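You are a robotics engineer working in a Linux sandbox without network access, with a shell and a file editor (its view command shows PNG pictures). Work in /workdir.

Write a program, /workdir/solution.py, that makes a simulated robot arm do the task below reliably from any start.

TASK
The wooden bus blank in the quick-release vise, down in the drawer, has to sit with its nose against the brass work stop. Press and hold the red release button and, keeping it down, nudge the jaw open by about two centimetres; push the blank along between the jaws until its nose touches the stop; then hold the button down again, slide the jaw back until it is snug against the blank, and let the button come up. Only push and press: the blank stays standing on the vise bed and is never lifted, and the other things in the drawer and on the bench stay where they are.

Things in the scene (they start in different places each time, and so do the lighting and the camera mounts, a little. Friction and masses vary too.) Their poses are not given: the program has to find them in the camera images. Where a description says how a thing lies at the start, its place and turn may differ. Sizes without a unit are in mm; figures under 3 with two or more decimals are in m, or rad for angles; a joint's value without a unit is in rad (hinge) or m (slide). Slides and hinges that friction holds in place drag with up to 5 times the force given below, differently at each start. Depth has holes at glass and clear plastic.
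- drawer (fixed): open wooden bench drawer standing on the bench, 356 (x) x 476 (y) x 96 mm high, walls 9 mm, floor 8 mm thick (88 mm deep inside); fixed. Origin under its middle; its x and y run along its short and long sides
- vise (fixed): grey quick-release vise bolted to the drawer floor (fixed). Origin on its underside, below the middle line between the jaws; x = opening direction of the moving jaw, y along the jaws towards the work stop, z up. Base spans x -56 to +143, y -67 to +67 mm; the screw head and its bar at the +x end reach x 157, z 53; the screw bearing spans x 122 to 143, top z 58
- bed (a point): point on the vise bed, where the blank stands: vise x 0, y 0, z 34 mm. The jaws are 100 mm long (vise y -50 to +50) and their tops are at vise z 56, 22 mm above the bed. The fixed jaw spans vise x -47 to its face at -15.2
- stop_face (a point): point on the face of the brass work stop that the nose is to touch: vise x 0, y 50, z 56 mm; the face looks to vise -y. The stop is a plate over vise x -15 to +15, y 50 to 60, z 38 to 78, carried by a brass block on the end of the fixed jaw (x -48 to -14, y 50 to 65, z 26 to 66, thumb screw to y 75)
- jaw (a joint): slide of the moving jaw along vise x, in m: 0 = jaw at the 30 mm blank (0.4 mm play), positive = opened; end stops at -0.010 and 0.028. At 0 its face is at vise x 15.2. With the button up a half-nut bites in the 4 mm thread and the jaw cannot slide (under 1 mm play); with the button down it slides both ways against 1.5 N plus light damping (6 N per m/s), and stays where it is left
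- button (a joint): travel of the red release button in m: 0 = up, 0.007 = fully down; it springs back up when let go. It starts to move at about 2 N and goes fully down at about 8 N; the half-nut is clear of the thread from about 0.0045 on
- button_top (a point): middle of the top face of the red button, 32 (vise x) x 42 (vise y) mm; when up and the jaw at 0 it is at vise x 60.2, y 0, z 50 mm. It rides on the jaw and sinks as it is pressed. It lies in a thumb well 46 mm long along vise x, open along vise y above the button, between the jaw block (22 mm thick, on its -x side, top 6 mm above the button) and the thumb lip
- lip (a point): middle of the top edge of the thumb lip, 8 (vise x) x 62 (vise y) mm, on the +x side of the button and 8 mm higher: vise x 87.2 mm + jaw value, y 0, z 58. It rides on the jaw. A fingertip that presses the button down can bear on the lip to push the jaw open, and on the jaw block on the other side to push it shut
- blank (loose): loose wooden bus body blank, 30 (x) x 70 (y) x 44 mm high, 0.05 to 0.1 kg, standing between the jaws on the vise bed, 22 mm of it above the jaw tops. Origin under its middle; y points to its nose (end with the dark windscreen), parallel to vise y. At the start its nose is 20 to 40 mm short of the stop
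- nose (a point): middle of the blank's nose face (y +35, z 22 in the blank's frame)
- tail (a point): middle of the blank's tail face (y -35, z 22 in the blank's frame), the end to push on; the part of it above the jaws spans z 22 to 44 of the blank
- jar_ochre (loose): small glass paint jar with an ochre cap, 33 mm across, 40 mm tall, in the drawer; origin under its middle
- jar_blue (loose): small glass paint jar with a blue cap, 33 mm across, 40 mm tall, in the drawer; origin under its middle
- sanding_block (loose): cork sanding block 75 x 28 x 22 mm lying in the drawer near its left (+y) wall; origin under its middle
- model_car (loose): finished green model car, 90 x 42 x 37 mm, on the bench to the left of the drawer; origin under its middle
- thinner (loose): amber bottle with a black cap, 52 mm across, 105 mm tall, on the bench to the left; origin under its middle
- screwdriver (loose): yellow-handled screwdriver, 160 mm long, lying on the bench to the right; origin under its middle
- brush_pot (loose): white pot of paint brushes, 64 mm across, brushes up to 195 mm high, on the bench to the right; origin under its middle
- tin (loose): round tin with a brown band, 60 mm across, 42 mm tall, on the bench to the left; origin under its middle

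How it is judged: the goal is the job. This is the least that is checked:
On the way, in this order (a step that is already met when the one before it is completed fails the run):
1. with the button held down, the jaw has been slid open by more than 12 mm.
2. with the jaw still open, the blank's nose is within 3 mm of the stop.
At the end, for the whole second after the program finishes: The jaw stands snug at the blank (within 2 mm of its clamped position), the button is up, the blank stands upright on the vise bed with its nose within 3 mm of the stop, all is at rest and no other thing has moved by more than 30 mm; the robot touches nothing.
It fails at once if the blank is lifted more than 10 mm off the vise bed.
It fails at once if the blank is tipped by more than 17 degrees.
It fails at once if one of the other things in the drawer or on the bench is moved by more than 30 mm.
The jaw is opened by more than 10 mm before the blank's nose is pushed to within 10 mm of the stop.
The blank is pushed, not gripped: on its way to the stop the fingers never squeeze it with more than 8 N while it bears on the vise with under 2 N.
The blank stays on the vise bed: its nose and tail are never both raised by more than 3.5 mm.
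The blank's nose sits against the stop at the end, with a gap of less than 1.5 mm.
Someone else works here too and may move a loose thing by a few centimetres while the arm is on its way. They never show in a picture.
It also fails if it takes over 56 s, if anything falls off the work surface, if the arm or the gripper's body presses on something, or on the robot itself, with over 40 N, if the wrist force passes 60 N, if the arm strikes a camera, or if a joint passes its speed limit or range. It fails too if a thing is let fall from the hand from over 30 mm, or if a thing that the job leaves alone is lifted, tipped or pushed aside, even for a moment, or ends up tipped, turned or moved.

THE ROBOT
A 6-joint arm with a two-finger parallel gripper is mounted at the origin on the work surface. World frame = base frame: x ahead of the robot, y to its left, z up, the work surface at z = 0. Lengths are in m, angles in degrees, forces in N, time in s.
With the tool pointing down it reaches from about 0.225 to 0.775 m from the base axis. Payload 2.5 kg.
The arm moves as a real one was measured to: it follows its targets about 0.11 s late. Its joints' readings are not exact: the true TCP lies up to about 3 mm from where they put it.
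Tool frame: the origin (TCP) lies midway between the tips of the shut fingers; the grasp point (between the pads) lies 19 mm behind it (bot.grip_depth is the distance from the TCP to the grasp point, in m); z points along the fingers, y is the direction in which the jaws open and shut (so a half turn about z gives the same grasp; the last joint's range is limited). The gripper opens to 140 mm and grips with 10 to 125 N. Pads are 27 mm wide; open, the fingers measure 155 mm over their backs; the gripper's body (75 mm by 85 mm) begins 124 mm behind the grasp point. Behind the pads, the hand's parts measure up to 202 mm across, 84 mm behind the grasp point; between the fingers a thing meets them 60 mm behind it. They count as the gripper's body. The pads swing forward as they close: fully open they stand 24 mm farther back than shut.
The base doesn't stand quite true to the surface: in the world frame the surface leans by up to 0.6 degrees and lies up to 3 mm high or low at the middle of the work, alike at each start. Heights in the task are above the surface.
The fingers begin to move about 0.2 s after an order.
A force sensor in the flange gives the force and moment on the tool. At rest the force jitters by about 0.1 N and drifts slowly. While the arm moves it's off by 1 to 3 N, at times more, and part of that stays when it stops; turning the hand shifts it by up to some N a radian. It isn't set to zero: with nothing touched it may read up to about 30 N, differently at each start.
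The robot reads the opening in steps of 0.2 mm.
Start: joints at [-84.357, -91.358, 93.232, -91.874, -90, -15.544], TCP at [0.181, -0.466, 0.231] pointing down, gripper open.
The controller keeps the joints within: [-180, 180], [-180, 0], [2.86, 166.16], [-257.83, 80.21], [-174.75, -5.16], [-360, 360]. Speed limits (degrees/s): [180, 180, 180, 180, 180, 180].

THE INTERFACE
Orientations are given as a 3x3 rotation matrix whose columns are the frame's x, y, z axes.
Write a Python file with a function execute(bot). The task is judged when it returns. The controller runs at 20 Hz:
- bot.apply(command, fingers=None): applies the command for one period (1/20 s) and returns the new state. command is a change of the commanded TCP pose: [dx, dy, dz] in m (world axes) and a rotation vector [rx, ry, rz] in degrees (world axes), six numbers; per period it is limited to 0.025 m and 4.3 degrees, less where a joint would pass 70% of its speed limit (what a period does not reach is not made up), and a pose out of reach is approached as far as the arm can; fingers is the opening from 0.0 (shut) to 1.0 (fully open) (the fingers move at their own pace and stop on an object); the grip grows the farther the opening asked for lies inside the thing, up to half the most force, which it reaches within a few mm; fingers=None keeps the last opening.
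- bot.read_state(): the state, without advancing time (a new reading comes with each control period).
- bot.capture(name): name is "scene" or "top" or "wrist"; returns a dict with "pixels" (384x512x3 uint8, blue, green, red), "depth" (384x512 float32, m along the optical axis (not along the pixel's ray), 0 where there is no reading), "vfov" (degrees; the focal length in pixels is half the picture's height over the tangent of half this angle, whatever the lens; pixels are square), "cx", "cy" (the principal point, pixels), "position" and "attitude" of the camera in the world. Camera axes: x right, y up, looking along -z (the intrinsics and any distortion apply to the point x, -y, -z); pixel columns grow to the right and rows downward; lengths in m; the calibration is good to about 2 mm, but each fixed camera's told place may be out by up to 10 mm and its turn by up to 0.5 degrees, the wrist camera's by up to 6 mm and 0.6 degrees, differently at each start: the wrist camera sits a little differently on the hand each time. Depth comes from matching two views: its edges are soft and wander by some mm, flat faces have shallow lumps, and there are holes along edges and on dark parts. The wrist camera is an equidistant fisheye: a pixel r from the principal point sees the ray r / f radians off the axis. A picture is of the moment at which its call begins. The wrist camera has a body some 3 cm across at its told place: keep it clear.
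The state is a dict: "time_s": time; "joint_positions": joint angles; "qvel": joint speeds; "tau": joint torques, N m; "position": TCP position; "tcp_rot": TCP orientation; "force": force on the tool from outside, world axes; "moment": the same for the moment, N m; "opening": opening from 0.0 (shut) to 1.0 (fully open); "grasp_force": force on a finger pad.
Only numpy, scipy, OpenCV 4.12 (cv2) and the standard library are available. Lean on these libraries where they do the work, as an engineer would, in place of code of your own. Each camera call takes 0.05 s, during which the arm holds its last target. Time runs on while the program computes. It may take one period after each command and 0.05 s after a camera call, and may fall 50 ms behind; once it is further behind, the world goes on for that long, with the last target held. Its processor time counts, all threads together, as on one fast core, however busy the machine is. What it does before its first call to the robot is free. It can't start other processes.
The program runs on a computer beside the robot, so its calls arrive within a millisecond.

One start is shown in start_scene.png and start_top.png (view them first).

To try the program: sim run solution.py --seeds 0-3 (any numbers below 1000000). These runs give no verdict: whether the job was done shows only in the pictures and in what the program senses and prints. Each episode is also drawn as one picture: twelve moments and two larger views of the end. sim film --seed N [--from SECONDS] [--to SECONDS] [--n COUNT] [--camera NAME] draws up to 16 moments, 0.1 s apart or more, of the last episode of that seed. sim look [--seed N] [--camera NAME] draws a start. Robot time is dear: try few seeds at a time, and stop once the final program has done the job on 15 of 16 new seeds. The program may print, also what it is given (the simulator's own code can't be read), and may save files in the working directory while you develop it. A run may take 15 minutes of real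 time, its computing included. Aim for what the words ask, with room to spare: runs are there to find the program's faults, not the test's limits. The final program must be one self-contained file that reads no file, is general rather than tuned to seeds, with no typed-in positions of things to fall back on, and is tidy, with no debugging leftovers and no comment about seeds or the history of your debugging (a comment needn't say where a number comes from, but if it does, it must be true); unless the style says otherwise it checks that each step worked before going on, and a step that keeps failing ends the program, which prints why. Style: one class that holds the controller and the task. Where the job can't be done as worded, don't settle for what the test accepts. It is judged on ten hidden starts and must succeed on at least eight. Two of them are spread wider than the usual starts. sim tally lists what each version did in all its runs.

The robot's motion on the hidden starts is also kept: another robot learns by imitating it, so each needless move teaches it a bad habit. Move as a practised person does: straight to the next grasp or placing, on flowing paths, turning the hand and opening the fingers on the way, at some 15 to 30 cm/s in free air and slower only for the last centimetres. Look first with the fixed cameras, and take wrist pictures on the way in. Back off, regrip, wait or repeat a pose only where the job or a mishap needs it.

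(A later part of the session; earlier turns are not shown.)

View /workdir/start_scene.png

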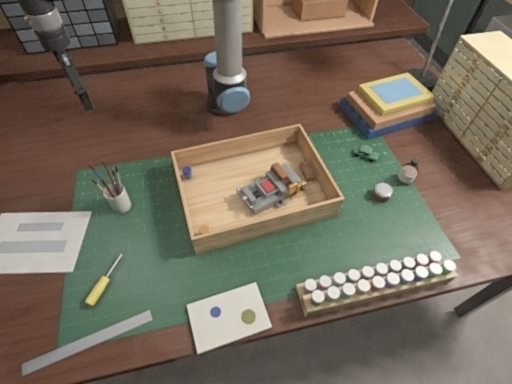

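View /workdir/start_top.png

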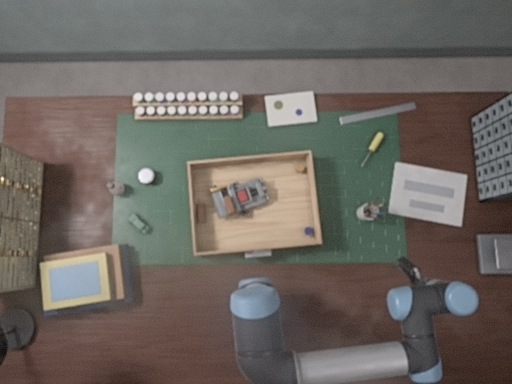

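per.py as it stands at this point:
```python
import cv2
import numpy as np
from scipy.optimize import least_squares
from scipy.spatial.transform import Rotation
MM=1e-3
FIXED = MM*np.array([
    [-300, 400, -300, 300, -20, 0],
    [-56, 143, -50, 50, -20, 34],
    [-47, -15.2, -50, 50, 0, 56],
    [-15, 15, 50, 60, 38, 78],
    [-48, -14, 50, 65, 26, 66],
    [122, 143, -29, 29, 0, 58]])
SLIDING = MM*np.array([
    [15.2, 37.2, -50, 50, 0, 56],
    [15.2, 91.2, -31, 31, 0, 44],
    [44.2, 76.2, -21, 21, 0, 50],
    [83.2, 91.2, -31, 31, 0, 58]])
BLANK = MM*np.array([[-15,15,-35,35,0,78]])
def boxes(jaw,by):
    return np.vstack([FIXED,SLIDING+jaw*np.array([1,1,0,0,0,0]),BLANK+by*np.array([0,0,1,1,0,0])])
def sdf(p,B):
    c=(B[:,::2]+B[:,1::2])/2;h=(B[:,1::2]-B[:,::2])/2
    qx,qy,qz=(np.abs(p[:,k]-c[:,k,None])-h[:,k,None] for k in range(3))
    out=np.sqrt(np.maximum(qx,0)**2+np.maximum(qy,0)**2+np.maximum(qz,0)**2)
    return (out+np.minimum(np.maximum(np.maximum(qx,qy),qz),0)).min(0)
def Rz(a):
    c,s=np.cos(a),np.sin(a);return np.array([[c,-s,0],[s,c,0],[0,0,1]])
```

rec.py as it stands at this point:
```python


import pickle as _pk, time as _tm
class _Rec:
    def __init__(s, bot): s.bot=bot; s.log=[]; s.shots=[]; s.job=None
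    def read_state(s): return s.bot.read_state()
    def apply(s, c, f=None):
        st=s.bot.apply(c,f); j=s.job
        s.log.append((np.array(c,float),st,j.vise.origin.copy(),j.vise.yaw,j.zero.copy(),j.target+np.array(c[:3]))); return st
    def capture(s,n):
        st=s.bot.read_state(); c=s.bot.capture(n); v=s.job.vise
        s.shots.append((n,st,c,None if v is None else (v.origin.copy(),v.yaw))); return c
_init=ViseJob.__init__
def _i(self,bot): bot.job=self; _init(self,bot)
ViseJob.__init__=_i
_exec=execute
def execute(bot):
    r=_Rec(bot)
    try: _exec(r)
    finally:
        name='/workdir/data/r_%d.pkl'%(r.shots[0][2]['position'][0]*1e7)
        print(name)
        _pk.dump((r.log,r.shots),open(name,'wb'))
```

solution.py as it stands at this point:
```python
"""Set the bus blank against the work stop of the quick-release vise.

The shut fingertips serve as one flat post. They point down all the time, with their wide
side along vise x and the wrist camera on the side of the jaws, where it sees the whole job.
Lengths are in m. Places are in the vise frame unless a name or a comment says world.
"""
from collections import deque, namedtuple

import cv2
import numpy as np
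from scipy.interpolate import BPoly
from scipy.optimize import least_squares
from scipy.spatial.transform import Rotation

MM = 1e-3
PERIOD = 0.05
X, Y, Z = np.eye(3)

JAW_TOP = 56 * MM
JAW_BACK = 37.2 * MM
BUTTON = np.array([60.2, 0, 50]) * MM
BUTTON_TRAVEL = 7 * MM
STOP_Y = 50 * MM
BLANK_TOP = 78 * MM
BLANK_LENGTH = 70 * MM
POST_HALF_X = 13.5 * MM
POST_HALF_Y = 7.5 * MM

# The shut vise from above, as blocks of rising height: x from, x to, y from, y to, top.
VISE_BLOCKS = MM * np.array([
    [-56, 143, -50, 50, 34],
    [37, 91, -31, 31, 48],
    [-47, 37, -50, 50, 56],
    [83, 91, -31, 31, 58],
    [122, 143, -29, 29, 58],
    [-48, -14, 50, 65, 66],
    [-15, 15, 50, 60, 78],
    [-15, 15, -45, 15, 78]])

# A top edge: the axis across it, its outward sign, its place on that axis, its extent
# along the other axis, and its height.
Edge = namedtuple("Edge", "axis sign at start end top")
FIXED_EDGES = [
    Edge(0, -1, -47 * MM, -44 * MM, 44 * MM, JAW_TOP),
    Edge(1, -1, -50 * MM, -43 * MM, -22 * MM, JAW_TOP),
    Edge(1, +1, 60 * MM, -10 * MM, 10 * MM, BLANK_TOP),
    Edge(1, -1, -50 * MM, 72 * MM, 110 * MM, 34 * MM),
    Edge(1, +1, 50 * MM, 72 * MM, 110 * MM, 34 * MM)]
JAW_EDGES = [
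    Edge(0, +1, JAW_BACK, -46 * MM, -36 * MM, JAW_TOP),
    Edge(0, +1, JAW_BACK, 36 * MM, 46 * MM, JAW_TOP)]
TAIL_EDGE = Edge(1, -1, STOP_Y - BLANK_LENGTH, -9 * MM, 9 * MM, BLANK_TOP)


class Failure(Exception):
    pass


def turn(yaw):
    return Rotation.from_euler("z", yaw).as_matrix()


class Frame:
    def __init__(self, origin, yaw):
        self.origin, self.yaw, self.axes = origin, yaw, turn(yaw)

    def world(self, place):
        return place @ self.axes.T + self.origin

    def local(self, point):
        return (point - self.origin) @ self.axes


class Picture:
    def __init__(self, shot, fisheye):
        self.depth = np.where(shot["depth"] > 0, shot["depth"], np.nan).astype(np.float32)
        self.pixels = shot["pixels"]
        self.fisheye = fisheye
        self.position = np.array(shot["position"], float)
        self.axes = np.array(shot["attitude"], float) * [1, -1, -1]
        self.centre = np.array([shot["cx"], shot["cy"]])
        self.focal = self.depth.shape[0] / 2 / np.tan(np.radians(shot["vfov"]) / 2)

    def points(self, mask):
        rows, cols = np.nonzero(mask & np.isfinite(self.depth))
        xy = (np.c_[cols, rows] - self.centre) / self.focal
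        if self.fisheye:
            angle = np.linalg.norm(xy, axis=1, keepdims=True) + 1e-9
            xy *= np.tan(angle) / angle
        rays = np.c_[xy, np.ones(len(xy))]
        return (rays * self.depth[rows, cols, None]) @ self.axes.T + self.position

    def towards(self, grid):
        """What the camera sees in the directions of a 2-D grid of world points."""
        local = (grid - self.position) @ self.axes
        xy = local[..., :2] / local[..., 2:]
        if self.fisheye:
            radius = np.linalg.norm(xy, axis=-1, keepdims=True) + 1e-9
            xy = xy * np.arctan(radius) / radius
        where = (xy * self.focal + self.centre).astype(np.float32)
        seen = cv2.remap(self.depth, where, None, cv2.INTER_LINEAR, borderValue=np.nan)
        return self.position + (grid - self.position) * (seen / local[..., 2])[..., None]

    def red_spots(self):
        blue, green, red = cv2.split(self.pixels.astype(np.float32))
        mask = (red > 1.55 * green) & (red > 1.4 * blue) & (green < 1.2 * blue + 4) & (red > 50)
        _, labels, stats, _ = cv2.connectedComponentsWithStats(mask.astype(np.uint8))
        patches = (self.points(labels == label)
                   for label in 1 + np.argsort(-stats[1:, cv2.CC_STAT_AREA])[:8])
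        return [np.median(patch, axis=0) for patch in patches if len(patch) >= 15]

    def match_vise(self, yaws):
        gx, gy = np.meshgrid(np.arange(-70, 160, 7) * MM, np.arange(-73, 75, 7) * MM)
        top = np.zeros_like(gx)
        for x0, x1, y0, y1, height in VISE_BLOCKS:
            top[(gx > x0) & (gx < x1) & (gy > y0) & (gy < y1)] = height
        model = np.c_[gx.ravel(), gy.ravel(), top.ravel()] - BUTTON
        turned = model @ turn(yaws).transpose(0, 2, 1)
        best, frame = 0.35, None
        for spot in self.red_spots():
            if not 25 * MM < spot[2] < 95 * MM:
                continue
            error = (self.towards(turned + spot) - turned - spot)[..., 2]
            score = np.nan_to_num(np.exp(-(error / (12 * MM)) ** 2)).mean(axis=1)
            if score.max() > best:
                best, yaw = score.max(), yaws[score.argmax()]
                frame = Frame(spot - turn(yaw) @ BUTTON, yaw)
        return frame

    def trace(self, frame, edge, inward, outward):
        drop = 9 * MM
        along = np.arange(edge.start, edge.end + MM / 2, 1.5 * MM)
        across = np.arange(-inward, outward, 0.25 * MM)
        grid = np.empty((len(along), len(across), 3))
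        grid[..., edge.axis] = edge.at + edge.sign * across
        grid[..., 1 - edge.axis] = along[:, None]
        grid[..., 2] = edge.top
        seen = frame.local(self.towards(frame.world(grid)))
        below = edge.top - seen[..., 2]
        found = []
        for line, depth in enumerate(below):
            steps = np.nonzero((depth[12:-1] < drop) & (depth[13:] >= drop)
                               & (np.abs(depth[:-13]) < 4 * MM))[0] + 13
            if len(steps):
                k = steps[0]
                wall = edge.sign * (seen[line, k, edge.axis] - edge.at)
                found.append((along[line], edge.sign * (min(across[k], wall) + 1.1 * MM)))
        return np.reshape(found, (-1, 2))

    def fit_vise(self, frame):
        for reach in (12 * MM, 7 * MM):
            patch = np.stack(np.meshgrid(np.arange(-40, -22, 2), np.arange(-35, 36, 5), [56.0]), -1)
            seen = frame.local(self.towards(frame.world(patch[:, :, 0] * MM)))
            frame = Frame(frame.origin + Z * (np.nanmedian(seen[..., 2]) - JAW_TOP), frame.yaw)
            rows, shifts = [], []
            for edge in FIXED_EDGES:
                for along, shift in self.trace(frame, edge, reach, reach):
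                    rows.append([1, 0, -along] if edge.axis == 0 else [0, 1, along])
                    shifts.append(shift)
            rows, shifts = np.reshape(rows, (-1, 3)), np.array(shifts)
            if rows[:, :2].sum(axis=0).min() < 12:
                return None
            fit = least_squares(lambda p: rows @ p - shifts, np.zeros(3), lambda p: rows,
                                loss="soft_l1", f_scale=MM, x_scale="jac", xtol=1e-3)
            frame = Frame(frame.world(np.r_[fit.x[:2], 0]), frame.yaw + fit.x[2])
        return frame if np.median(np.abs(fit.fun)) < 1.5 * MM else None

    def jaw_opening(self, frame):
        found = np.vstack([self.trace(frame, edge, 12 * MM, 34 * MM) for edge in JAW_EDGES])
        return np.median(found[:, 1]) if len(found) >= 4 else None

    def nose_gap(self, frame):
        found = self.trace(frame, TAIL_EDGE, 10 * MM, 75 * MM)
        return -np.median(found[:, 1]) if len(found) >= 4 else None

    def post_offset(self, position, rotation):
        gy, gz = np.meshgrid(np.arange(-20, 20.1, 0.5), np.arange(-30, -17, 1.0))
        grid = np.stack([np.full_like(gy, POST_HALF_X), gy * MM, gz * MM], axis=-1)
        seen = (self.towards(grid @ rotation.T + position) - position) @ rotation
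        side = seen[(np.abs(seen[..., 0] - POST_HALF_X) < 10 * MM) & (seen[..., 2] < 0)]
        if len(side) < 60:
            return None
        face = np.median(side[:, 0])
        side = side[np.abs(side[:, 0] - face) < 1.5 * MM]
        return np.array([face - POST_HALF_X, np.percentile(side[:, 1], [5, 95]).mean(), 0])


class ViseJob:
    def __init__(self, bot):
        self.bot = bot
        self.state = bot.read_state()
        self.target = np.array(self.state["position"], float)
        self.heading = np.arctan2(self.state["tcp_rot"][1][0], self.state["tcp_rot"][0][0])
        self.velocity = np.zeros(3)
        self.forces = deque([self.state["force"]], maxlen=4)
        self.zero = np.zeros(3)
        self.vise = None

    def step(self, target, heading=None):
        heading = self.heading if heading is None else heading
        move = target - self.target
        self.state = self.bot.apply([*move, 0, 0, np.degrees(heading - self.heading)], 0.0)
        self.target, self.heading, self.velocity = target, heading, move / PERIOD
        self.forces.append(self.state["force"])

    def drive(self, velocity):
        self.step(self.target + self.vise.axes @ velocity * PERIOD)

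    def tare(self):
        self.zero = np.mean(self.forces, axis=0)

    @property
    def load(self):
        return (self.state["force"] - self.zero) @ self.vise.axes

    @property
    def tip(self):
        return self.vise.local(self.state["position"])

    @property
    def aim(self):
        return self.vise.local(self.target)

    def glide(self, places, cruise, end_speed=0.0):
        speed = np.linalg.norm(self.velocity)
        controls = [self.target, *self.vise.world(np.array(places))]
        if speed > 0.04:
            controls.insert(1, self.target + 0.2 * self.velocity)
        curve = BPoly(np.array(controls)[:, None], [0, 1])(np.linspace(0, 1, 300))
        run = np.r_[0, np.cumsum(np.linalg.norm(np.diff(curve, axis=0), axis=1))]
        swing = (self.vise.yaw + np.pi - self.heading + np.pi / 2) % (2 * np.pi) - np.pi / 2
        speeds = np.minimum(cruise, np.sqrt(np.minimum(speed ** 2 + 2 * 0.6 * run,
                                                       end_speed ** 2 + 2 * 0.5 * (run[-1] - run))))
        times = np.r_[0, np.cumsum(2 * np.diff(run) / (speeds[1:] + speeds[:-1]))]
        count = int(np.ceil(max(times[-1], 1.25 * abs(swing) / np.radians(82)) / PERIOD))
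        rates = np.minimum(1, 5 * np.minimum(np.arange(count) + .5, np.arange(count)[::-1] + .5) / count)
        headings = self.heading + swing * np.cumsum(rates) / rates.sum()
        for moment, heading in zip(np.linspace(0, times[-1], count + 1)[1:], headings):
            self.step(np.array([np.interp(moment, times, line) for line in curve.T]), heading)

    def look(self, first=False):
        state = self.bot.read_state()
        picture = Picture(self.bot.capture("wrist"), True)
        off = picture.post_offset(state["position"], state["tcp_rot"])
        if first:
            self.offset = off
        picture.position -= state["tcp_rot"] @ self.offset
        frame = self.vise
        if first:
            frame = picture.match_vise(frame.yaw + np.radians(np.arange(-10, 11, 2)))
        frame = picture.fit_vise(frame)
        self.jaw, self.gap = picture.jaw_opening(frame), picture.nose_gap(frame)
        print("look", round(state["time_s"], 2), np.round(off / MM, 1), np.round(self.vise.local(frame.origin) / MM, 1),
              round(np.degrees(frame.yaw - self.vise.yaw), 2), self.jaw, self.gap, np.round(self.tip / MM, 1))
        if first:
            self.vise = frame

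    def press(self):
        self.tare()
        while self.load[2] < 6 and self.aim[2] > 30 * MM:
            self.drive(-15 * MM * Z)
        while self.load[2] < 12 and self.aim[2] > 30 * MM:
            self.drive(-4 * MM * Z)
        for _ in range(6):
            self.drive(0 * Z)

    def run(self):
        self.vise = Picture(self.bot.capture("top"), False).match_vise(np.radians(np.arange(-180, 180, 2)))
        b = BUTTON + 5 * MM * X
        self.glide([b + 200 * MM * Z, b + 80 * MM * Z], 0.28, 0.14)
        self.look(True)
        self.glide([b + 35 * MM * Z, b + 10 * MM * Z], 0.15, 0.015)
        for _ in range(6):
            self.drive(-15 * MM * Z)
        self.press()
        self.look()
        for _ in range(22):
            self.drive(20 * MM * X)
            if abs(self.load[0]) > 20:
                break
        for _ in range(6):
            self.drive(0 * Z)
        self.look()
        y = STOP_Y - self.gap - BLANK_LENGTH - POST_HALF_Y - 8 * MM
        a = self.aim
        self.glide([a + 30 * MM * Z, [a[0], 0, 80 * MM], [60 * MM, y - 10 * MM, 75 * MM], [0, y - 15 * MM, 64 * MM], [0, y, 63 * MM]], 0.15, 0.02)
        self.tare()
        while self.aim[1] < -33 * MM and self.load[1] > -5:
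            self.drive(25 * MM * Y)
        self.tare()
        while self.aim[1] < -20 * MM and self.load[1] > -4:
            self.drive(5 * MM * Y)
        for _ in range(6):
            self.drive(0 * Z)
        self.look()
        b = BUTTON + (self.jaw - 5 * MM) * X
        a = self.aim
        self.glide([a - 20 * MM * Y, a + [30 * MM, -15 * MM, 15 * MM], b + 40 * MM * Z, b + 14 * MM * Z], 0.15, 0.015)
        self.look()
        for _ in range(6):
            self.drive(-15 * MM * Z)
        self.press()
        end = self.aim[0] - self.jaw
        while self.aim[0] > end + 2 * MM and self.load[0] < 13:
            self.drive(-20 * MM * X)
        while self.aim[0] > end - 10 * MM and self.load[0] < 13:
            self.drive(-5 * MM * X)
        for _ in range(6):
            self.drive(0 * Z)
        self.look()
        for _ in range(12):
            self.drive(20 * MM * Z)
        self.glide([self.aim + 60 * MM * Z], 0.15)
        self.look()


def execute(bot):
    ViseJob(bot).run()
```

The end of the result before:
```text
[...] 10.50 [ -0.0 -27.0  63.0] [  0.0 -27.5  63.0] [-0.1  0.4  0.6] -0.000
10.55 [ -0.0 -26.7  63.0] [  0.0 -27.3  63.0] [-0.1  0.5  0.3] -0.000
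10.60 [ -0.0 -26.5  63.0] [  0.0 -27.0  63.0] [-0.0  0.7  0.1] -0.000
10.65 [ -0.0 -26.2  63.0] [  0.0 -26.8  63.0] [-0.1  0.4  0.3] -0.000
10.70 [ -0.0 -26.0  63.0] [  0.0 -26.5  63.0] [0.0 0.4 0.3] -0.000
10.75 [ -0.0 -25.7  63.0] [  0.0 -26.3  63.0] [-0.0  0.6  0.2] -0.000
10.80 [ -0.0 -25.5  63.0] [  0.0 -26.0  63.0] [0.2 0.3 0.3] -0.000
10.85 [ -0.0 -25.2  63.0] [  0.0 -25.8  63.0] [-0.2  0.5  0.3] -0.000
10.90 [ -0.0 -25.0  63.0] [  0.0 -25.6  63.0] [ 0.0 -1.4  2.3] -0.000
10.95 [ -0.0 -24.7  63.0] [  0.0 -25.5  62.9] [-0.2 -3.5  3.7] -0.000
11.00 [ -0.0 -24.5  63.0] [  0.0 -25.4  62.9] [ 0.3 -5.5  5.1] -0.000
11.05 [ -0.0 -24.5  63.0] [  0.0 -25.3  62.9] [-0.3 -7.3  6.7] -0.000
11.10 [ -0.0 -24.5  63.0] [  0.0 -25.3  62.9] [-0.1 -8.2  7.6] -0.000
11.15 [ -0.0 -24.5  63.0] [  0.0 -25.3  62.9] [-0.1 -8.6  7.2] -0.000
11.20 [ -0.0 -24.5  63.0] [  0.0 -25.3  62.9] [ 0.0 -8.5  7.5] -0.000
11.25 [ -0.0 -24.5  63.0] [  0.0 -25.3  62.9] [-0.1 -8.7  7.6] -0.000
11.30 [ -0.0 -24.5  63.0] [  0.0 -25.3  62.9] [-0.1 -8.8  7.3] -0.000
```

```bash
cd /workdir; cat > a5.py <<'E'
from solution import *
import pickle,glob
for f in sorted(glob.glob('data/s_*.pkl')):
    d=pickle.load(open(f,'rb'));p=Picture(d['top'],False)
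    v=p.match_vise(np.radians(np.arange(-180,180,2)))
    Q=v.local(p.points(np.ones((384,512),bool)))
    m=(Q[:,2]>.06)&(Q[:,1]<-.07)&(Q[:,0]>-.02)&(Q[:,0]<.06)
    print(np.sort(Q[m,1])[-4].round(3),end=' ')
log,shots=pickle.load(open('data/r_2640716.pkl','rb'))
ims=[cv2.resize(s[2]['pixels'][60:310,130:380],None,fx=1.8,fy=1.8,interpolation=cv2.INTER_CUBIC) for s in shots[1:]]
cv2.imwrite('m.png',np.hstack(ims))
for n,s,c,v in shots[1:]: print((c['position']-s['position'])@s['tcp_rot'])
E
python3 a5.py
```

View /workdir/m.png

```text
-0.171 -0.154 -0.171 -0.145 -0.192 -0.17 -0.141 -0.178 -0.209 -0.164 -0.193 -0.201 -0.141 -0.186 -0.193 -0.145 -0.192 -0.159 -0.152 -0.184 [ 0.08194472  0.00527395 -0.22373727]
[ 0.08194547  0.00527325 -0.22373606]
[ 0.08194388  0.00527379 -0.2237283 ]
[ 0.08194221  0.00527288 -0.22373117]
```

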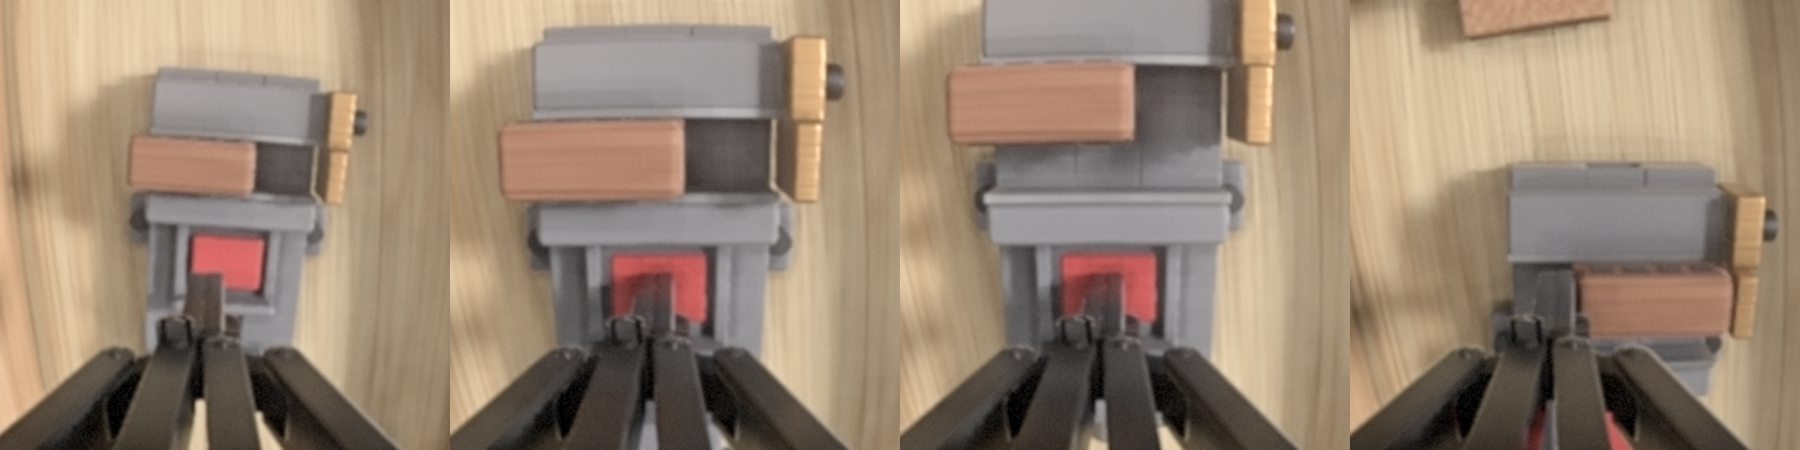

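```bash
cd /workdir; cat > solution.py <<'E'
"""Set the bus blank against the work stop of the quick-release vise.

The shut fingertips serve as one flat post. They point down throughout, with their wide side
along vise x and the wrist camera over the jaws, where it sees the jaw, the blank and the stop.
Units are m, rad, s and N. Places are in the vise frame unless they are said to be in the world.
"""
from collections import deque, namedtuple

import cv2
import numpy as np
from scipy.interpolate import BPoly
from scipy.optimize import least_squares
from scipy.spatial.transform import Rotation

MM = 1e-3
X, Y, Z = np.eye(3)

# Vise, blank and fingertips
BED_TOP = 34 * MM
JAW_TOP = 56 * MM
BLANK_TOP = 78 * MM
BUTTON = np.array([60.2, 0, 50]) * MM
BUTTON_TRAVEL = 7 * MM
TAIL_HOME = -20 * MM  # y of the tail when the nose touches the stop
POST_HALF_X = 13.5 * MM
POST_HALF_Y = 7.5 * MM

# The shut vise from above, as blocks of rising height: x from, x to, y from, y to, top.
VISE_BLOCKS = MM * np.array([
    [-56, 143, -50, 50, 34],  # bed
    [37, 91, -31, 31, 48],    # thumb well
    [-47, 37, -50, 50, 56],   # jaws
    [83, 91, -31, 31, 58],    # lip
    [122, 143, -29, 29, 58],  # screw bearing
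    [-48, -14, 50, 65, 66],   # block that carries the stop
    [-15, 15, 50, 60, 78],    # stop
    [-15, 15, -45, 15, 78]])  # blank, roughly

# A top edge: the axis across it, its outward sign, its place on that axis, its extent along
# the other axis, and its height.
Edge = namedtuple("Edge", "axis sign at start end top")
FIXED_EDGES = [
    Edge(0, -1, -47 * MM, -44 * MM, 44 * MM, JAW_TOP),   # back of the fixed jaw
    Edge(1, -1, -50 * MM, -43 * MM, -22 * MM, JAW_TOP),  # end of the fixed jaw
    Edge(1, +1, 60 * MM, -10 * MM, 10 * MM, BLANK_TOP),  # back of the stop
    Edge(1, -1, -50 * MM, 72 * MM, 110 * MM, BED_TOP),   # sides of the bed
    Edge(1, +1, 50 * MM, 72 * MM, 110 * MM, BED_TOP)]
JAW_EDGES = [  # back of the moving jaw, on both sides of the thumb well
    Edge(0, +1, 37.2 * MM, -46 * MM, -36 * MM, JAW_TOP),
    Edge(0, +1, 37.2 * MM, 36 * MM, 46 * MM, JAW_TOP)]
TAIL_EDGE = Edge(1, -1, TAIL_HOME, -9 * MM, 9 * MM, BLANK_TOP)
EDGE_DROP = 9 * MM     # an edge is where the surface has fallen this far below the top
EDGE_INSET = 1.1 * MM  # soft depth makes an edge read this far inside its true place

# Motion
PERIOD = 0.05
TRAVEL_SPEED = 0.28
HOP_SPEED = 0.18
SLIDE_SPEED = 0.04
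TOUCH_SPEED = 0.02
CREEP_SPEED = 0.006
ACCELERATION = 0.6
TURN_RATE = np.radians(82)
BUMP_FORCE = 32.0

# Task
JAW_STROKE = 21 * MM
JAW_OPEN = 17 * MM
JAW_SNUG = 1.5 * MM
NOSE_HOME = 1.5 * MM
THUMB_SHIFT = 5 * MM  # the post lands this far off the button's middle, towards its push
PUSH_HEIGHT = JAW_TOP + 6 * MM
TRIES = 3


class Failure(Exception):
    """A step did not work; the message says why."""


def turn(yaw):
    return Rotation.from_euler("z", yaw).as_matrix()


class Frame:
    """An upright frame in the world."""

    def __init__(self, origin, yaw):
        self.origin, self.yaw, self.axes = origin, yaw, turn(yaw)

    def world(self, place):
        return place @ self.axes.T + self.origin

    def local(self, point):
        return (point - self.origin) @ self.axes


class Picture:
    """One colour and depth picture, and the measurements that are made in it."""

    def __init__(self, shot, fisheye):
        self.pixels = shot["pixels"]
        self.depth = np.where(shot["depth"] > 0, shot["depth"], np.nan).astype(np.float32)
        self.fisheye = fisheye
        self.position = np.array(shot["position"], float)
        self.axes = np.array(shot["attitude"], float) * [1, -1, -1]
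        self.centre = np.array([shot["cx"], shot["cy"]])
        self.focal = self.depth.shape[0] / 2 / np.tan(np.radians(shot["vfov"]) / 2)

    def points(self, mask):
        """World points of the masked pixels."""
        rows, cols = np.nonzero(mask & np.isfinite(self.depth))
        xy = (np.c_[cols, rows] - self.centre) / self.focal
        if self.fisheye:
            angle = np.linalg.norm(xy, axis=1, keepdims=True) + 1e-9
            xy *= np.tan(angle) / angle
        rays = np.c_[xy, np.ones(len(xy))]
        return (rays * self.depth[rows, cols, None]) @ self.axes.T + self.position

    def towards(self, grid):
        """World points seen in the directions of a 2-D grid of world points; NaN at holes."""
        local = (grid - self.position) @ self.axes
        xy = local[..., :2] / local[..., 2:]
        if self.fisheye:
            radius = np.linalg.norm(xy, axis=-1, keepdims=True) + 1e-9
            xy = xy * np.arctan(radius) / radius
        where = (xy * self.focal + self.centre).astype(np.float32)
        depth = cv2.remap(self.depth, where, None, cv2.INTER_LINEAR, borderValue=np.nan)
        return self.position + (grid - self.position) * (depth / local[..., 2])[..., None]

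    def red_spots(self):
        """World middles of the largest red patches at about the height of the button."""
        blue, green, red = cv2.split(self.pixels.astype(np.float32))
        mask = (red > 1.55 * green) & (red > 1.4 * blue) & (green < 1.2 * blue + 4) & (red > 50)
        _, labels, stats, _ = cv2.connectedComponentsWithStats(mask.astype(np.uint8))
        largest = 1 + np.argsort(-stats[1:, cv2.CC_STAT_AREA])[:8]
        patches = [self.points(labels == label) for label in largest]
        spots = [np.median(patch, axis=0) for patch in patches if len(patch) >= 15]
        return [spot for spot in spots if abs(spot[2] - BUTTON[2]) < 40 * MM]

    def match_vise(self, yaws):
        """Rough vise frame: the red spot and the yaw at which its height map fits best."""
        x, y = np.meshgrid(np.arange(-70, 160, 7) * MM, np.arange(-73, 75, 7) * MM)
        top = np.zeros_like(x)
        for x0, x1, y0, y1, height in VISE_BLOCKS:
            top[(x > x0) & (x < x1) & (y > y0) & (y < y1)] = height
        model = np.c_[x.ravel(), y.ravel(), top.ravel()] - BUTTON
        turned = model @ turn(yaws).transpose(0, 2, 1)
        best, frame = 0.35, None
        for spot in self.red_spots():
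            error = (self.towards(turned + spot) - turned - spot)[..., 2]
            score = np.nan_to_num(np.exp(-(error / (12 * MM)) ** 2)).mean(axis=1)
            if score.max() > best:
                best, yaw = score.max(), yaws[score.argmax()]
                frame = Frame(spot - turn(yaw) @ BUTTON, yaw)
        return frame

    def rise(self, frame, middle, half_x, half_y):
        """How far a level patch lies above the place where it is expected."""
        x, y = np.meshgrid(np.linspace(-half_x, half_x, 9), np.linspace(-half_y, half_y, 15))
        patch = frame.world(middle + np.dstack([x, y, np.zeros_like(x)]))
        heights = (self.towards(patch) - patch)[..., 2]
        if np.isfinite(heights).sum() < 20:
            raise Failure("the wrist camera has no depth on the vise")
        return np.nanmedian(heights)

    def trace(self, frame, edge, inward, outward):
        """Scan across an edge. Rows of (place along it, its shift from the expected place)."""
        along = np.arange(edge.start, edge.end + MM / 2, 1.5 * MM)
        across = np.arange(-inward, outward, 0.25 * MM)
        grid = np.full((len(along), len(across), 3), edge.top)
        grid[..., edge.axis] = edge.at + edge.sign * across
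        grid[..., 1 - edge.axis] = along[:, None]
        seen = frame.local(self.towards(frame.world(grid)))
        drop = edge.top - seen[..., 2]
        lead = 13  # samples before the step at which the scan must still be on the top face
        steps = ((np.abs(drop[:, :-lead]) < 4 * MM) & (drop[:, lead - 1:-1] < EDGE_DROP)
                 & (drop[:, lead:] >= EDGE_DROP))
        lines = np.nonzero(steps.any(axis=1))[0]
        first = steps[lines].argmax(axis=1) + lead
        # A wall that faces the camera is seen itself; otherwise the ray grazes the top edge.
        wall = edge.sign * (seen[lines, first, edge.axis] - edge.at)
        return np.c_[along[lines], edge.sign * (np.minimum(across[first], wall) + EDGE_INSET)]

    def fit_vise(self, frame):
        """Refine a vise frame on the top of the fixed jaw and on the fixed edges."""
        for reach in (12 * MM, 7 * MM):
            rise = self.rise(frame, np.array([-32 * MM, 0, JAW_TOP]), 8 * MM, 35 * MM)
            frame = Frame(frame.origin + rise * Z, frame.yaw)
            rows, shifts = [], []
            for edge in FIXED_EDGES:
                for along, shift in self.trace(frame, edge, reach, reach):
                    rows.append([1, 0, -along] if edge.axis == 0 else [0, 1, along])
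                    shifts.append(shift)
            rows = np.reshape(rows, (-1, 3))
            if rows[:, :2].sum(axis=0).min() < 10:
                raise Failure("the wrist camera sees too few edges of the vise")
            fit = least_squares(lambda change: rows @ change - shifts, np.zeros(3),
                                lambda _: rows, loss="soft_l1", f_scale=MM, x_scale="jac")
            frame = Frame(frame.world(np.r_[fit.x[:2], 0]), frame.yaw + fit.x[2])
        if np.median(np.abs(fit.fun)) > 1.5 * MM:
            raise Failure("the edges in the wrist picture do not fit the vise")
        return frame

    def jaw_opening(self, frame):
        found = np.vstack([self.trace(frame, edge, 14 * MM, 34 * MM) for edge in JAW_EDGES])
        if len(found) < 4:
            raise Failure("the wrist camera does not see the moving jaw")
        return np.median(found[:, 1])

    def nose_gap(self, frame):
        found = self.trace(frame, TAIL_EDGE, 10 * MM, 75 * MM)
        if len(found) < 4:
            raise Failure("the wrist camera does not see the blank's tail")
        return -np.median(found[:, 1])

    def post_error(self, position, rotation):
        """Where the fingertips appear less where they are, in the world. Needs free air."""
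        y, z = np.meshgrid(np.arange(-20, 20.1, 0.5) * MM, np.arange(-30, -17) * MM)
        grid = np.dstack([np.full_like(y, POST_HALF_X), y, z])
        seen = (self.towards(grid @ rotation.T + position) - position) @ rotation
        side = seen[(np.abs(seen[..., 0] - POST_HALF_X) < 10 * MM) & (seen[..., 2] < 0)]
        if len(side) < 60:
            raise Failure("the wrist camera does not see the fingertips")
        face = np.median(side[:, 0])
        middle = np.percentile(side[np.abs(side[:, 0] - face) < 1.5 * MM, 1], [5, 95]).mean()
        return rotation @ [face - POST_HALF_X, middle, 0]


class ViseJob:
    """The controller and the task."""

    def __init__(self, bot):
        self.bot = bot
        self.state = bot.read_state()
        rotation = self.state["tcp_rot"]
        self.target = np.array(self.state["position"], float)  # commanded TCP, world
        self.heading = np.arctan2(rotation[1][0], rotation[0][0])
        self.velocity = np.zeros(3)  # of the target, world
        self.progress = np.zeros(3)  # of the TCP in the last period, world
        self.readings = deque([self.state["force"] @ rotation], maxlen=4)  # tool axes
        self.zero = self.readings[0]
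        self.vise = None
        self.camera_error = None  # of the wrist camera's told place, world
        self.height_doubt = 7 * MM
        self.jaw = 0.0
        self.gap = None
        self.button_sunk = 0.0
        self.drag = 0.0

    # Controller

    @property
    def tip(self):
        return self.vise.local(self.state["position"])

    @property
    def aim(self):
        return self.vise.local(self.target)

    @property
    def load(self):
        """Force on the fingers, vise axes."""
        return self.state["tcp_rot"] @ (self.readings[-1] - self.zero) @ self.vise.axes

    def tare(self):
        self.zero = np.mean(self.readings, axis=0)

    def step(self, target, swing=0.0):
        """Command a world target and a turn about the vertical for one period, fingers shut."""
        move, before = target - self.target, np.array(self.state["position"])
        self.state = self.bot.apply([*move, 0, 0, np.degrees(swing)], 0.0)
        self.target, self.velocity = target, move / PERIOD
        self.heading += swing
        self.progress = self.state["position"] - before
        self.readings.append(self.state["force"] @ self.state["tcp_rot"])

    def drive(self, velocity):
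        self.step(self.target + self.vise.axes @ velocity * PERIOD)

    def settle(self, periods):
        for _ in range(periods):
            self.step(self.target)

    def glide(self, places, cruise, end_speed=0.0):
        """Flow along the Bezier curve with these control points, squaring the hand to the vise."""
        speed = np.linalg.norm(self.velocity)
        controls = [self.target, *self.vise.world(np.array(places))]
        if speed > SLIDE_SPEED:
            controls.insert(1, self.target + 0.15 * self.velocity)
        curve = BPoly(np.array(controls)[:, None], [0, 1])(np.linspace(0, 1, 300))
        pieces = np.linalg.norm(np.diff(curve, axis=0), axis=1)
        run = np.r_[0, np.cumsum(pieces)]
        speeds = np.sqrt(np.minimum(speed ** 2 + 2 * ACCELERATION * run,
                                    end_speed ** 2 + 2 * ACCELERATION * (run[-1] - run)))
        speeds = np.clip(speeds, 1e-4, cruise)
        times = np.r_[0, np.cumsum(2 * pieces / (speeds[1:] + speeds[:-1]))]

        # A large swing goes anticlockwise, as the base does, which spares the last joint.
        swing = (self.vise.yaw + np.pi - self.heading + np.pi / 2) % (2 * np.pi) - np.pi / 2
        count = int(max(times[-1], 1.25 * abs(swing) / TURN_RATE) / PERIOD) + 1
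        phase = (np.arange(count) + 0.5) / count
        shares = np.minimum(1, 5 * np.minimum(phase, 1 - phase))
        for moment, share in zip(np.linspace(0, times[-1], count + 1)[1:], shares / shares.sum()):
            self.step(np.array([np.interp(moment, times, axis) for axis in curve.T]), share * swing)
            if np.linalg.norm(self.load) > BUMP_FORCE:
                self.step(np.array(self.state["position"]))
                self.settle(2)
                raise Failure("the fingers ran into something")

    def creep(self, direction, force, reach, what):
        """Creep on until the fingers meet this force and are held back by it."""
        for _ in range(int(reach / (CREEP_SPEED * PERIOD))):
            self.drive(CREEP_SPEED * direction)
            held = self.progress @ self.vise.axes @ direction < 0.75 * CREEP_SPEED * PERIOD
            resistance = -self.load @ direction
            if resistance > (force if held else force + 8):
                return
        raise Failure(f"the fingers did not feel {what}")

    # Perception

    def find_vise(self):
        """Rough vise frame from the two fixed cameras."""
        yaws = np.radians(np.arange(-180, 180, 2))
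        for _ in range(TRIES):
            found = [Picture(self.bot.capture(name), False).match_vise(yaws)
                     for name in ("top", "scene")]
            found = [frame for frame in found if frame is not None]
            if found:
                origins = [frame.origin for frame in found
                           if np.cos(frame.yaw - found[0].yaw) > 0.95]
                self.vise = Frame(np.mean(origins, axis=0), found[0].yaw)
                return
        raise Failure("the fixed cameras do not see the vise")

    def look(self):
        """Measure the vise, the jaw, the blank and the button with the wrist camera."""
        for tries_left in reversed(range(TRIES)):
            try:
                return self.measure()
            except Failure:
                if not tries_left:
                    raise
                self.settle(2)

    def measure(self):
        state = self.bot.read_state()
        picture = Picture(self.bot.capture("wrist"), True)
        error, frame = self.camera_error, self.vise
        if error is None:
            error = picture.post_error(state["position"], state["tcp_rot"])
        picture.position -= error
        if self.camera_error is None:
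            frame = picture.match_vise(frame.yaw + np.radians(np.arange(-10, 11, 2)))
            if frame is None:
                raise Failure("the wrist camera does not see the vise")
        frame = picture.fit_vise(frame)
        self.jaw, self.gap = picture.jaw_opening(frame), picture.nose_gap(frame)
        self.button_sunk = -picture.rise(frame, BUTTON + (self.jaw - 9 * MM) * X, 3 * MM, 16 * MM)
        self.vise, self.camera_error = frame, error

    # Task

    def thumb_place(self, direction):
        """Where to land on the button for a push along this direction."""
        return BUTTON + self.jaw * X + THUMB_SHIFT * direction

    def approach(self):
        """Sweep to above the button, shutting and turning the hand, and look on the way down."""
        place = self.thumb_place(X)
        self.glide([place + 200 * MM * Z, place + 85 * MM * Z], TRAVEL_SPEED, 0.15)
        self.look()
        self.tare()

    def withdraw(self):
        """Rise clear of the vise to above the button, and look."""
        clear = np.r_[self.aim[:2], BLANK_TOP + 40 * MM]
        self.glide([clear, clear, np.r_[BUTTON[0] + self.jaw, 0, clear[2]]], HOP_SPEED)
        self.settle(3)
        self.look()

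    def press_button(self, direction):
        """Come down on the button and press it fully down."""
        place = self.thumb_place(direction) + self.height_doubt * Z
        lead = max(self.aim[2] - place[2], 0) / 2
        self.glide([place + lead * Z, place], HOP_SPEED, TOUCH_SPEED)
        self.tare()
        bottom = BUTTON[2] - BUTTON_TRAVEL
        while self.load[2] < 3 and self.aim[2] > bottom + 2 * MM - self.height_doubt:
            self.drive(-TOUCH_SPEED * Z)
        self.creep(-Z, 9, 14 * MM, "the button reach its bottom")
        rise = self.tip[2] - bottom
        if rise > 9 * MM:
            raise Failure("the fingers came down on something other than the button")
        # The bottom of the button gives the height of the vise better than the camera does.
        self.vise = Frame(self.vise.origin + rise * Z, self.vise.yaw)
        self.camera_error = self.camera_error - rise * Z
        self.height_doubt = 1 * MM

    def open_jaw(self):
        self.press_button(X)
        for _ in range(2):  # a second nudge makes up for a slip on the button
            self.glide([self.aim + (JAW_STROKE - self.jaw) * X], SLIDE_SPEED)
            self.settle(2)
            self.drag = abs(self.load[0])
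            self.look()
            if self.jaw > JAW_OPEN:
                return
        raise Failure(f"the jaw opened only {self.jaw / MM:.1f} mm")

    def push_blank(self):
        """Swing round behind the tail, push the blank home, and look on the way back."""
        home = np.array([0, TAIL_HOME - POST_HALF_Y, PUSH_HEIGHT])
        behind = home - (self.gap + 6 * MM) * Y
        lifted = np.r_[self.aim[:2], JAW_TOP + 20 * MM]
        self.glide([lifted, lifted, behind + MM * np.array([50, -12, 12]),
                    behind + MM * np.array([5, -10, 2]), behind - 14 * MM * Y, behind],
                   HOP_SPEED, SLIDE_SPEED)
        self.glide([home - 2.5 * MM * Y], SLIDE_SPEED, CREEP_SPEED)
        self.tare()
        self.creep(Y, 2.5, 9 * MM, "the blank reach the stop")
        self.glide([self.aim - 16 * MM * Y, home + MM * np.array([40, -16, 10]),
                    self.thumb_place(-X) + MM * np.array([-10, -8, 22])], HOP_SPEED, 0.1)
        self.look()
        if self.gap > NOSE_HOME:
            raise Failure(f"the nose is still {self.gap / MM:.1f} mm short of the stop")

    def close_jaw(self):
        self.press_button(-X)
        if self.jaw > 3 * MM:
            self.glide([self.aim - (self.jaw - 1.5 * MM) * X], SLIDE_SPEED, CREEP_SPEED)
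        self.creep(-X, self.drag + 3, 14 * MM, "the jaw reach the blank")
        self.jaw = 0.0
        self.withdraw()
        if self.jaw > JAW_SNUG:
            raise Failure(f"the jaw is still {self.jaw / MM:.1f} mm open")
        if self.button_sunk > 3 * MM:
            raise Failure("the button has not come up")

    def attempt(self, action):
        for tries_left in reversed(range(TRIES)):
            try:
                return action()
            except Failure as why:
                self.withdraw()
                if not tries_left:
                    raise
                print(f"Trying again: {why}.")

    def run(self):
        self.find_vise()
        self.approach()
        for _ in range(2):
            for action in (self.open_jaw, self.push_blank, self.close_jaw):
                self.attempt(action)
            if self.gap <= NOSE_HOME:
                return
        raise Failure(f"closing the jaw leaves the nose {self.gap / MM:.1f} mm off the stop")


def execute(bot):
    cv2.setNumThreads(1)
    job = ViseJob(bot)
    try:
        job.run()
    except Failure as why:
        print(f"Stopped: {why}.")
    else:
        print(f"Done: jaw at {job.jaw / MM:.1f} mm, nose {job.gap / MM:.1f} mm from the stop.")
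E
cat > rec.py <<'E'


import pickle as _pk, time as _tm
class _Rec:
    def __init__(s, bot): s.bot=bot; s.log=[]; s.shots=[]; s.job=None
    def read_state(s): return s.bot.read_state()
    def apply(s, c, f=None):
        st=s.bot.apply(c,f); j=s.job
        s.log.append((np.array(c,float),st,j.vise.origin.copy(),j.vise.yaw,st['tcp_rot']@j.zero,j.target+np.array(c[:3]))); return st
    def capture(s,n):
        st=s.bot.read_state(); c=s.bot.capture(n); v=s.job.vise
        s.shots.append((n,st,c,None if v is None else (v.origin.copy(),v.yaw))); return c
_init=ViseJob.__init__
def _i(self,bot): bot.job=self; _init(self,bot)
ViseJob.__init__=_i
_m=ViseJob.measure
def _mm(self):
    v=self.vise
    try: _m(self)
    except Failure as e: print('  measure failed',e); raise
    print(' look t=%.2f'%self.state['time_s'],'d',np.round(v.local(self.vise.origin)/MM,1),'%.2f'%np.degrees(self.vise.yaw-v.yaw),'jaw %.1f gap %.1f sunk %.1f'%(self.jaw/MM,self.gap/MM,self.button_sunk/MM),'cam',np.round(self.camera_error/MM,1))
ViseJob.measure=_mm
_c=ViseJob.creep
def _cc(self,d,f,r,w):
    t=self.state['time_s']; _c(self,d,f,r,w)
    print(' creep %.2f s'%(self.state['time_s']-t),w,'tip',np.round(self.tip/MM,1),'load',np.round(self.load,1),'thr %.1f'%f)
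ViseJob.creep=_cc
_exec=execute
def execute(bot):
    r=_Rec(bot)
    try: _exec(r)
    finally:
        name='/workdir/data/r_%d.pkl'%(r.shots[0][2]['position'][0]*1e7)
        t=np.array([l[1]['time_s'] for l in r.log]); k=np.nonzero(np.diff(t)>.051)[0]
        print(name,'holds',[(round(float(t[i]),2),round(float(t[i+1]-t[i]-.05),2)) for i in k],'start',t[0])
        _pk.dump((r.log,r.shots),open(name,'wb'))
E
cat > clr.py <<'E'
from solution import *
import per
class Bot:
    def __init__(s,p): s.p=np.array(p);s.tr=[]
    def read_state(s): return dict(position=s.p.copy(),tcp_rot=np.diag([-1,1,-1.]),force=np.zeros(3))
    def apply(s,c,f): s.p=s.p+c[:3]; s.tr.append(s.p.copy()); return s.read_state()
def clear(tr,jaw,gap):
    B=per.boxes(jaw,.015-gap)+np.array([-13.5,13.5,-7.5,7.5,0,0])*MM
    tr=np.array(tr); sm=np.array([tr[max(0,i-2):i+1].mean(0) for i in range(len(tr))])
    return sm,per.sdf(sm,B)*1e3
np.set_printoptions(precision=1,suppress=True,linewidth=200)
for jaw in (.017,.024):
  for gap in (.002,.02,.04,.05):
    b=Bot([.065+jaw,0,.042]);j=ViseJob(b);j.vise=Frame(np.zeros(3),0.);j.jaw=jaw;j.gap=gap
    marks=[]
    def cr(d,*a): marks.append(len(b.tr)); j.step(j.target+d*.003); j.velocity*=0
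    j.creep=cr
    def lk(): j.gap=0
    j.look=lk
    j.push_blank(); 
    pl=j.thumb_place(-X)+MM*Z; j.glide([pl+(j.aim[2]-pl[2])/2*Z,pl],HOP_SPEED,TOUCH_SPEED)
    sm,c=clear(b.tr[:marks[0]],jaw,gap);print(jaw,gap,c[:30])
    if gap==.04: print((sm[:30]*1e3).T)
  sm,c=clear(b.tr[marks[0]:],jaw,0);print('back',c,(sm*1e3).T,sep='\n')
E
python3 clr.py
```

```text
0.017 0.002 [-7.3 -6.2 -4.6 -1.1  3.9  6.5 11.8 14.1 15.  15.4 15.1 14.4 10.1  8.8 10.7 10.5 11.7  8.1  6.6  6.2  4.1  2.2  1. ]
0.017 0.02 [ -7.3  -6.2  -4.6  -1.    4.    6.5  11.4  14.3  14.8  15.4  15.4  15.   14.2   7.9   5.9   9.7  10.7  12.3   8.3   6.6   6.2   4.1   2.2   0.4  -1.5  -3.4  -5.3  -7.2  -9.1 -10.9]
0.017 0.04 [-7.3 -6.3 -4.8 -1.3  3.4  6.  10.  14.4 14.7 15.2 15.5 15.5 15.1 14.6 11.5  5.1  3.9  8.4 11.6 12.7 11.5  8.9  6.2  4.1  2.1  0.2 -1.7 -3.7 -5.6 -7.5]
[[ 82.   82.   82.   81.9  81.7  80.8  78.8  75.6  71.5  67.   62.2  57.1  51.7  46.   40.   33.6  26.9  19.9  13.    6.8   2.6   0.5   0.   -0.1  -0.1  -0.1  -0.1  -0.2  -0.2  -0.2]
 [ -0.   -0.   -0.   -0.1  -0.7  -2.7  -6.8 -12.9 -20.  -27.2 -34.3 -41.3 -47.9 -54.4 -60.5 -66.2 -71.4 -75.9 -79.1 -80.2 -79.  -76.4 -73.7 -71.6 -69.6 -67.7 -65.8 -63.8 -61.9 -60. ]
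 [ 42.7  43.7  45.2  48.7  53.4  59.   64.2  68.   70.2  71.2  71.5  71.5  71.1  70.6  69.8  68.9  67.7  66.4  65.   63.7  62.7  62.2  62.   62.   62.   62.   61.9  61.9  61.9  61.9]]
0.017 0.05 [-7.2 -6.1 -4.5 -0.8  4.2  6.4 10.8 14.5 14.7 15.2 15.5 15.5 15.2 14.9 12.2  6.   1.6  6.8 10.7 12.4 11.6  9.1  6.3  4.1  2.1  0.2 -1.8 -3.7 -5.7 -7.6]
back
[-0.5 -0.2  0.6  2.5  5.1  7.5  9.1  9.3  7.8  8.  13.7 15.1 15.6 15.9 15.8 14.8 11.9  8.1  5.   4.4  2.8]
[[ -0.    0.    0.1   0.8   2.8   6.5  12.   19.1  26.9  34.8  42.1  48.8  54.4  58.7  62.2  65.5  68.5  70.7  71.8  72.1  72.2]
 [-27.  -27.3 -28.1 -30.  -32.6 -35.  -36.6 -36.8 -35.3 -32.5 -28.4 -23.3 -17.9 -12.8  -8.1  -3.8  -0.8   0.7   0.6   0.3   0.1]
 [ 62.   62.   62.   62.2  62.7  63.5  64.8  66.2  67.7  69.1  70.2  71.1  71.6  71.9  71.8  70.8  67.9  63.5  59.   55.3  52.8]]
0.024 0.002 [-7.3 -6.3 -4.8 -1.3  3.4  6.4 11.4 13.6 14.8 15.4 15.4 14.9 14.1 10.2  9.5 11.6 13.6 11.4  7.9  6.5  6.2  4.1  2.2  1. ]
0.024 0.02 [-7.3 -6.3 -4.8 -1.3  3.5  6.3 11.  13.8 14.5 15.3 15.5 15.2 14.7 13.9  7.6  6.9 10.3 12.6 12.   8.1  6.6  6.2  4.1  2.2  0.4 -1.5 -3.4 -5.3 -7.2 -9.1]
0.024 0.04 [-7.3 -6.2 -4.6 -1.   3.9  6.5 11.1 13.9 14.4 15.2 15.5 15.5 15.1 14.6 13.4  6.7  3.8  8.2 11.5 12.7 11.6  9.   6.2  4.1  2.1  0.2 -1.7 -3.7 -5.6 -7.5]
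[[ 89.   89.   89.   88.9  88.6  87.4  84.9  81.   76.4  71.3  65.9  60.3  54.5  48.3  41.9  35.2  28.2  20.9  13.7   7.3   2.8   0.6   0.   -0.1  -0.1  -0.1  -0.2  -0.2  -0.2  -0.2]
 [ -0.   -0.   -0.   -0.2  -0.8  -3.   -7.4 -13.7 -20.7 -27.9 -34.9 -41.7 -48.2 -54.5 -60.5 -66.2 -71.3 -75.7 -79.  -80.2 -79.1 -76.5 -73.7 -71.6 -69.6 -67.7 -65.8 -63.8 -61.9 -60. ]
 [ 42.7  43.8  45.4  49.   53.9  59.6  64.7  68.4  70.3  71.2  71.5  71.5  71.1  70.6  69.8  68.9  67.8  66.5  65.1  63.8  62.7  62.2  62.   62.   62.   62.   61.9  61.9  61.9  61.9]]
0.024 0.05 [-7.3 -6.2 -4.7 -1.2  3.7  6.3 10.5 13.9 14.3 15.  15.5 15.5 15.4 14.9 15.4 11.9  5.6  2.9  7.6 11.1 12.5 11.5  9.   6.2  4.1  2.1  0.2 -1.8 -3.7 -5.7]
back
[-0.5 -0.2  0.6  2.4  4.9  7.3  9.   9.4  8.5  8.1 13.  14.6 15.3 15.7 15.9 15.8 14.8 12.   8.3  5.2  4.5  2.8]
[[  0.    0.    0.1   0.8   2.5   6.   11.3  18.   25.7  33.5  41.1  48.3  54.9  60.7  65.4  69.2  72.8  75.9  78.1  79.   79.2  79.2]
 [-27.  -27.3 -28.1 -29.9 -32.4 -34.8 -36.5 -36.9 -36.  -33.8 -30.6 -26.5 -21.8 -16.8 -12.2  -8.1  -4.2  -1.3   0.2   0.4   0.2   0.1]
 [ 62.   62.   62.   62.2  62.6  63.4  64.5  65.9  67.3  68.6  69.7  70.6  71.3  71.7  71.9  71.8  70.8  67.9  63.6  59.   55.3  52.8]]
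```

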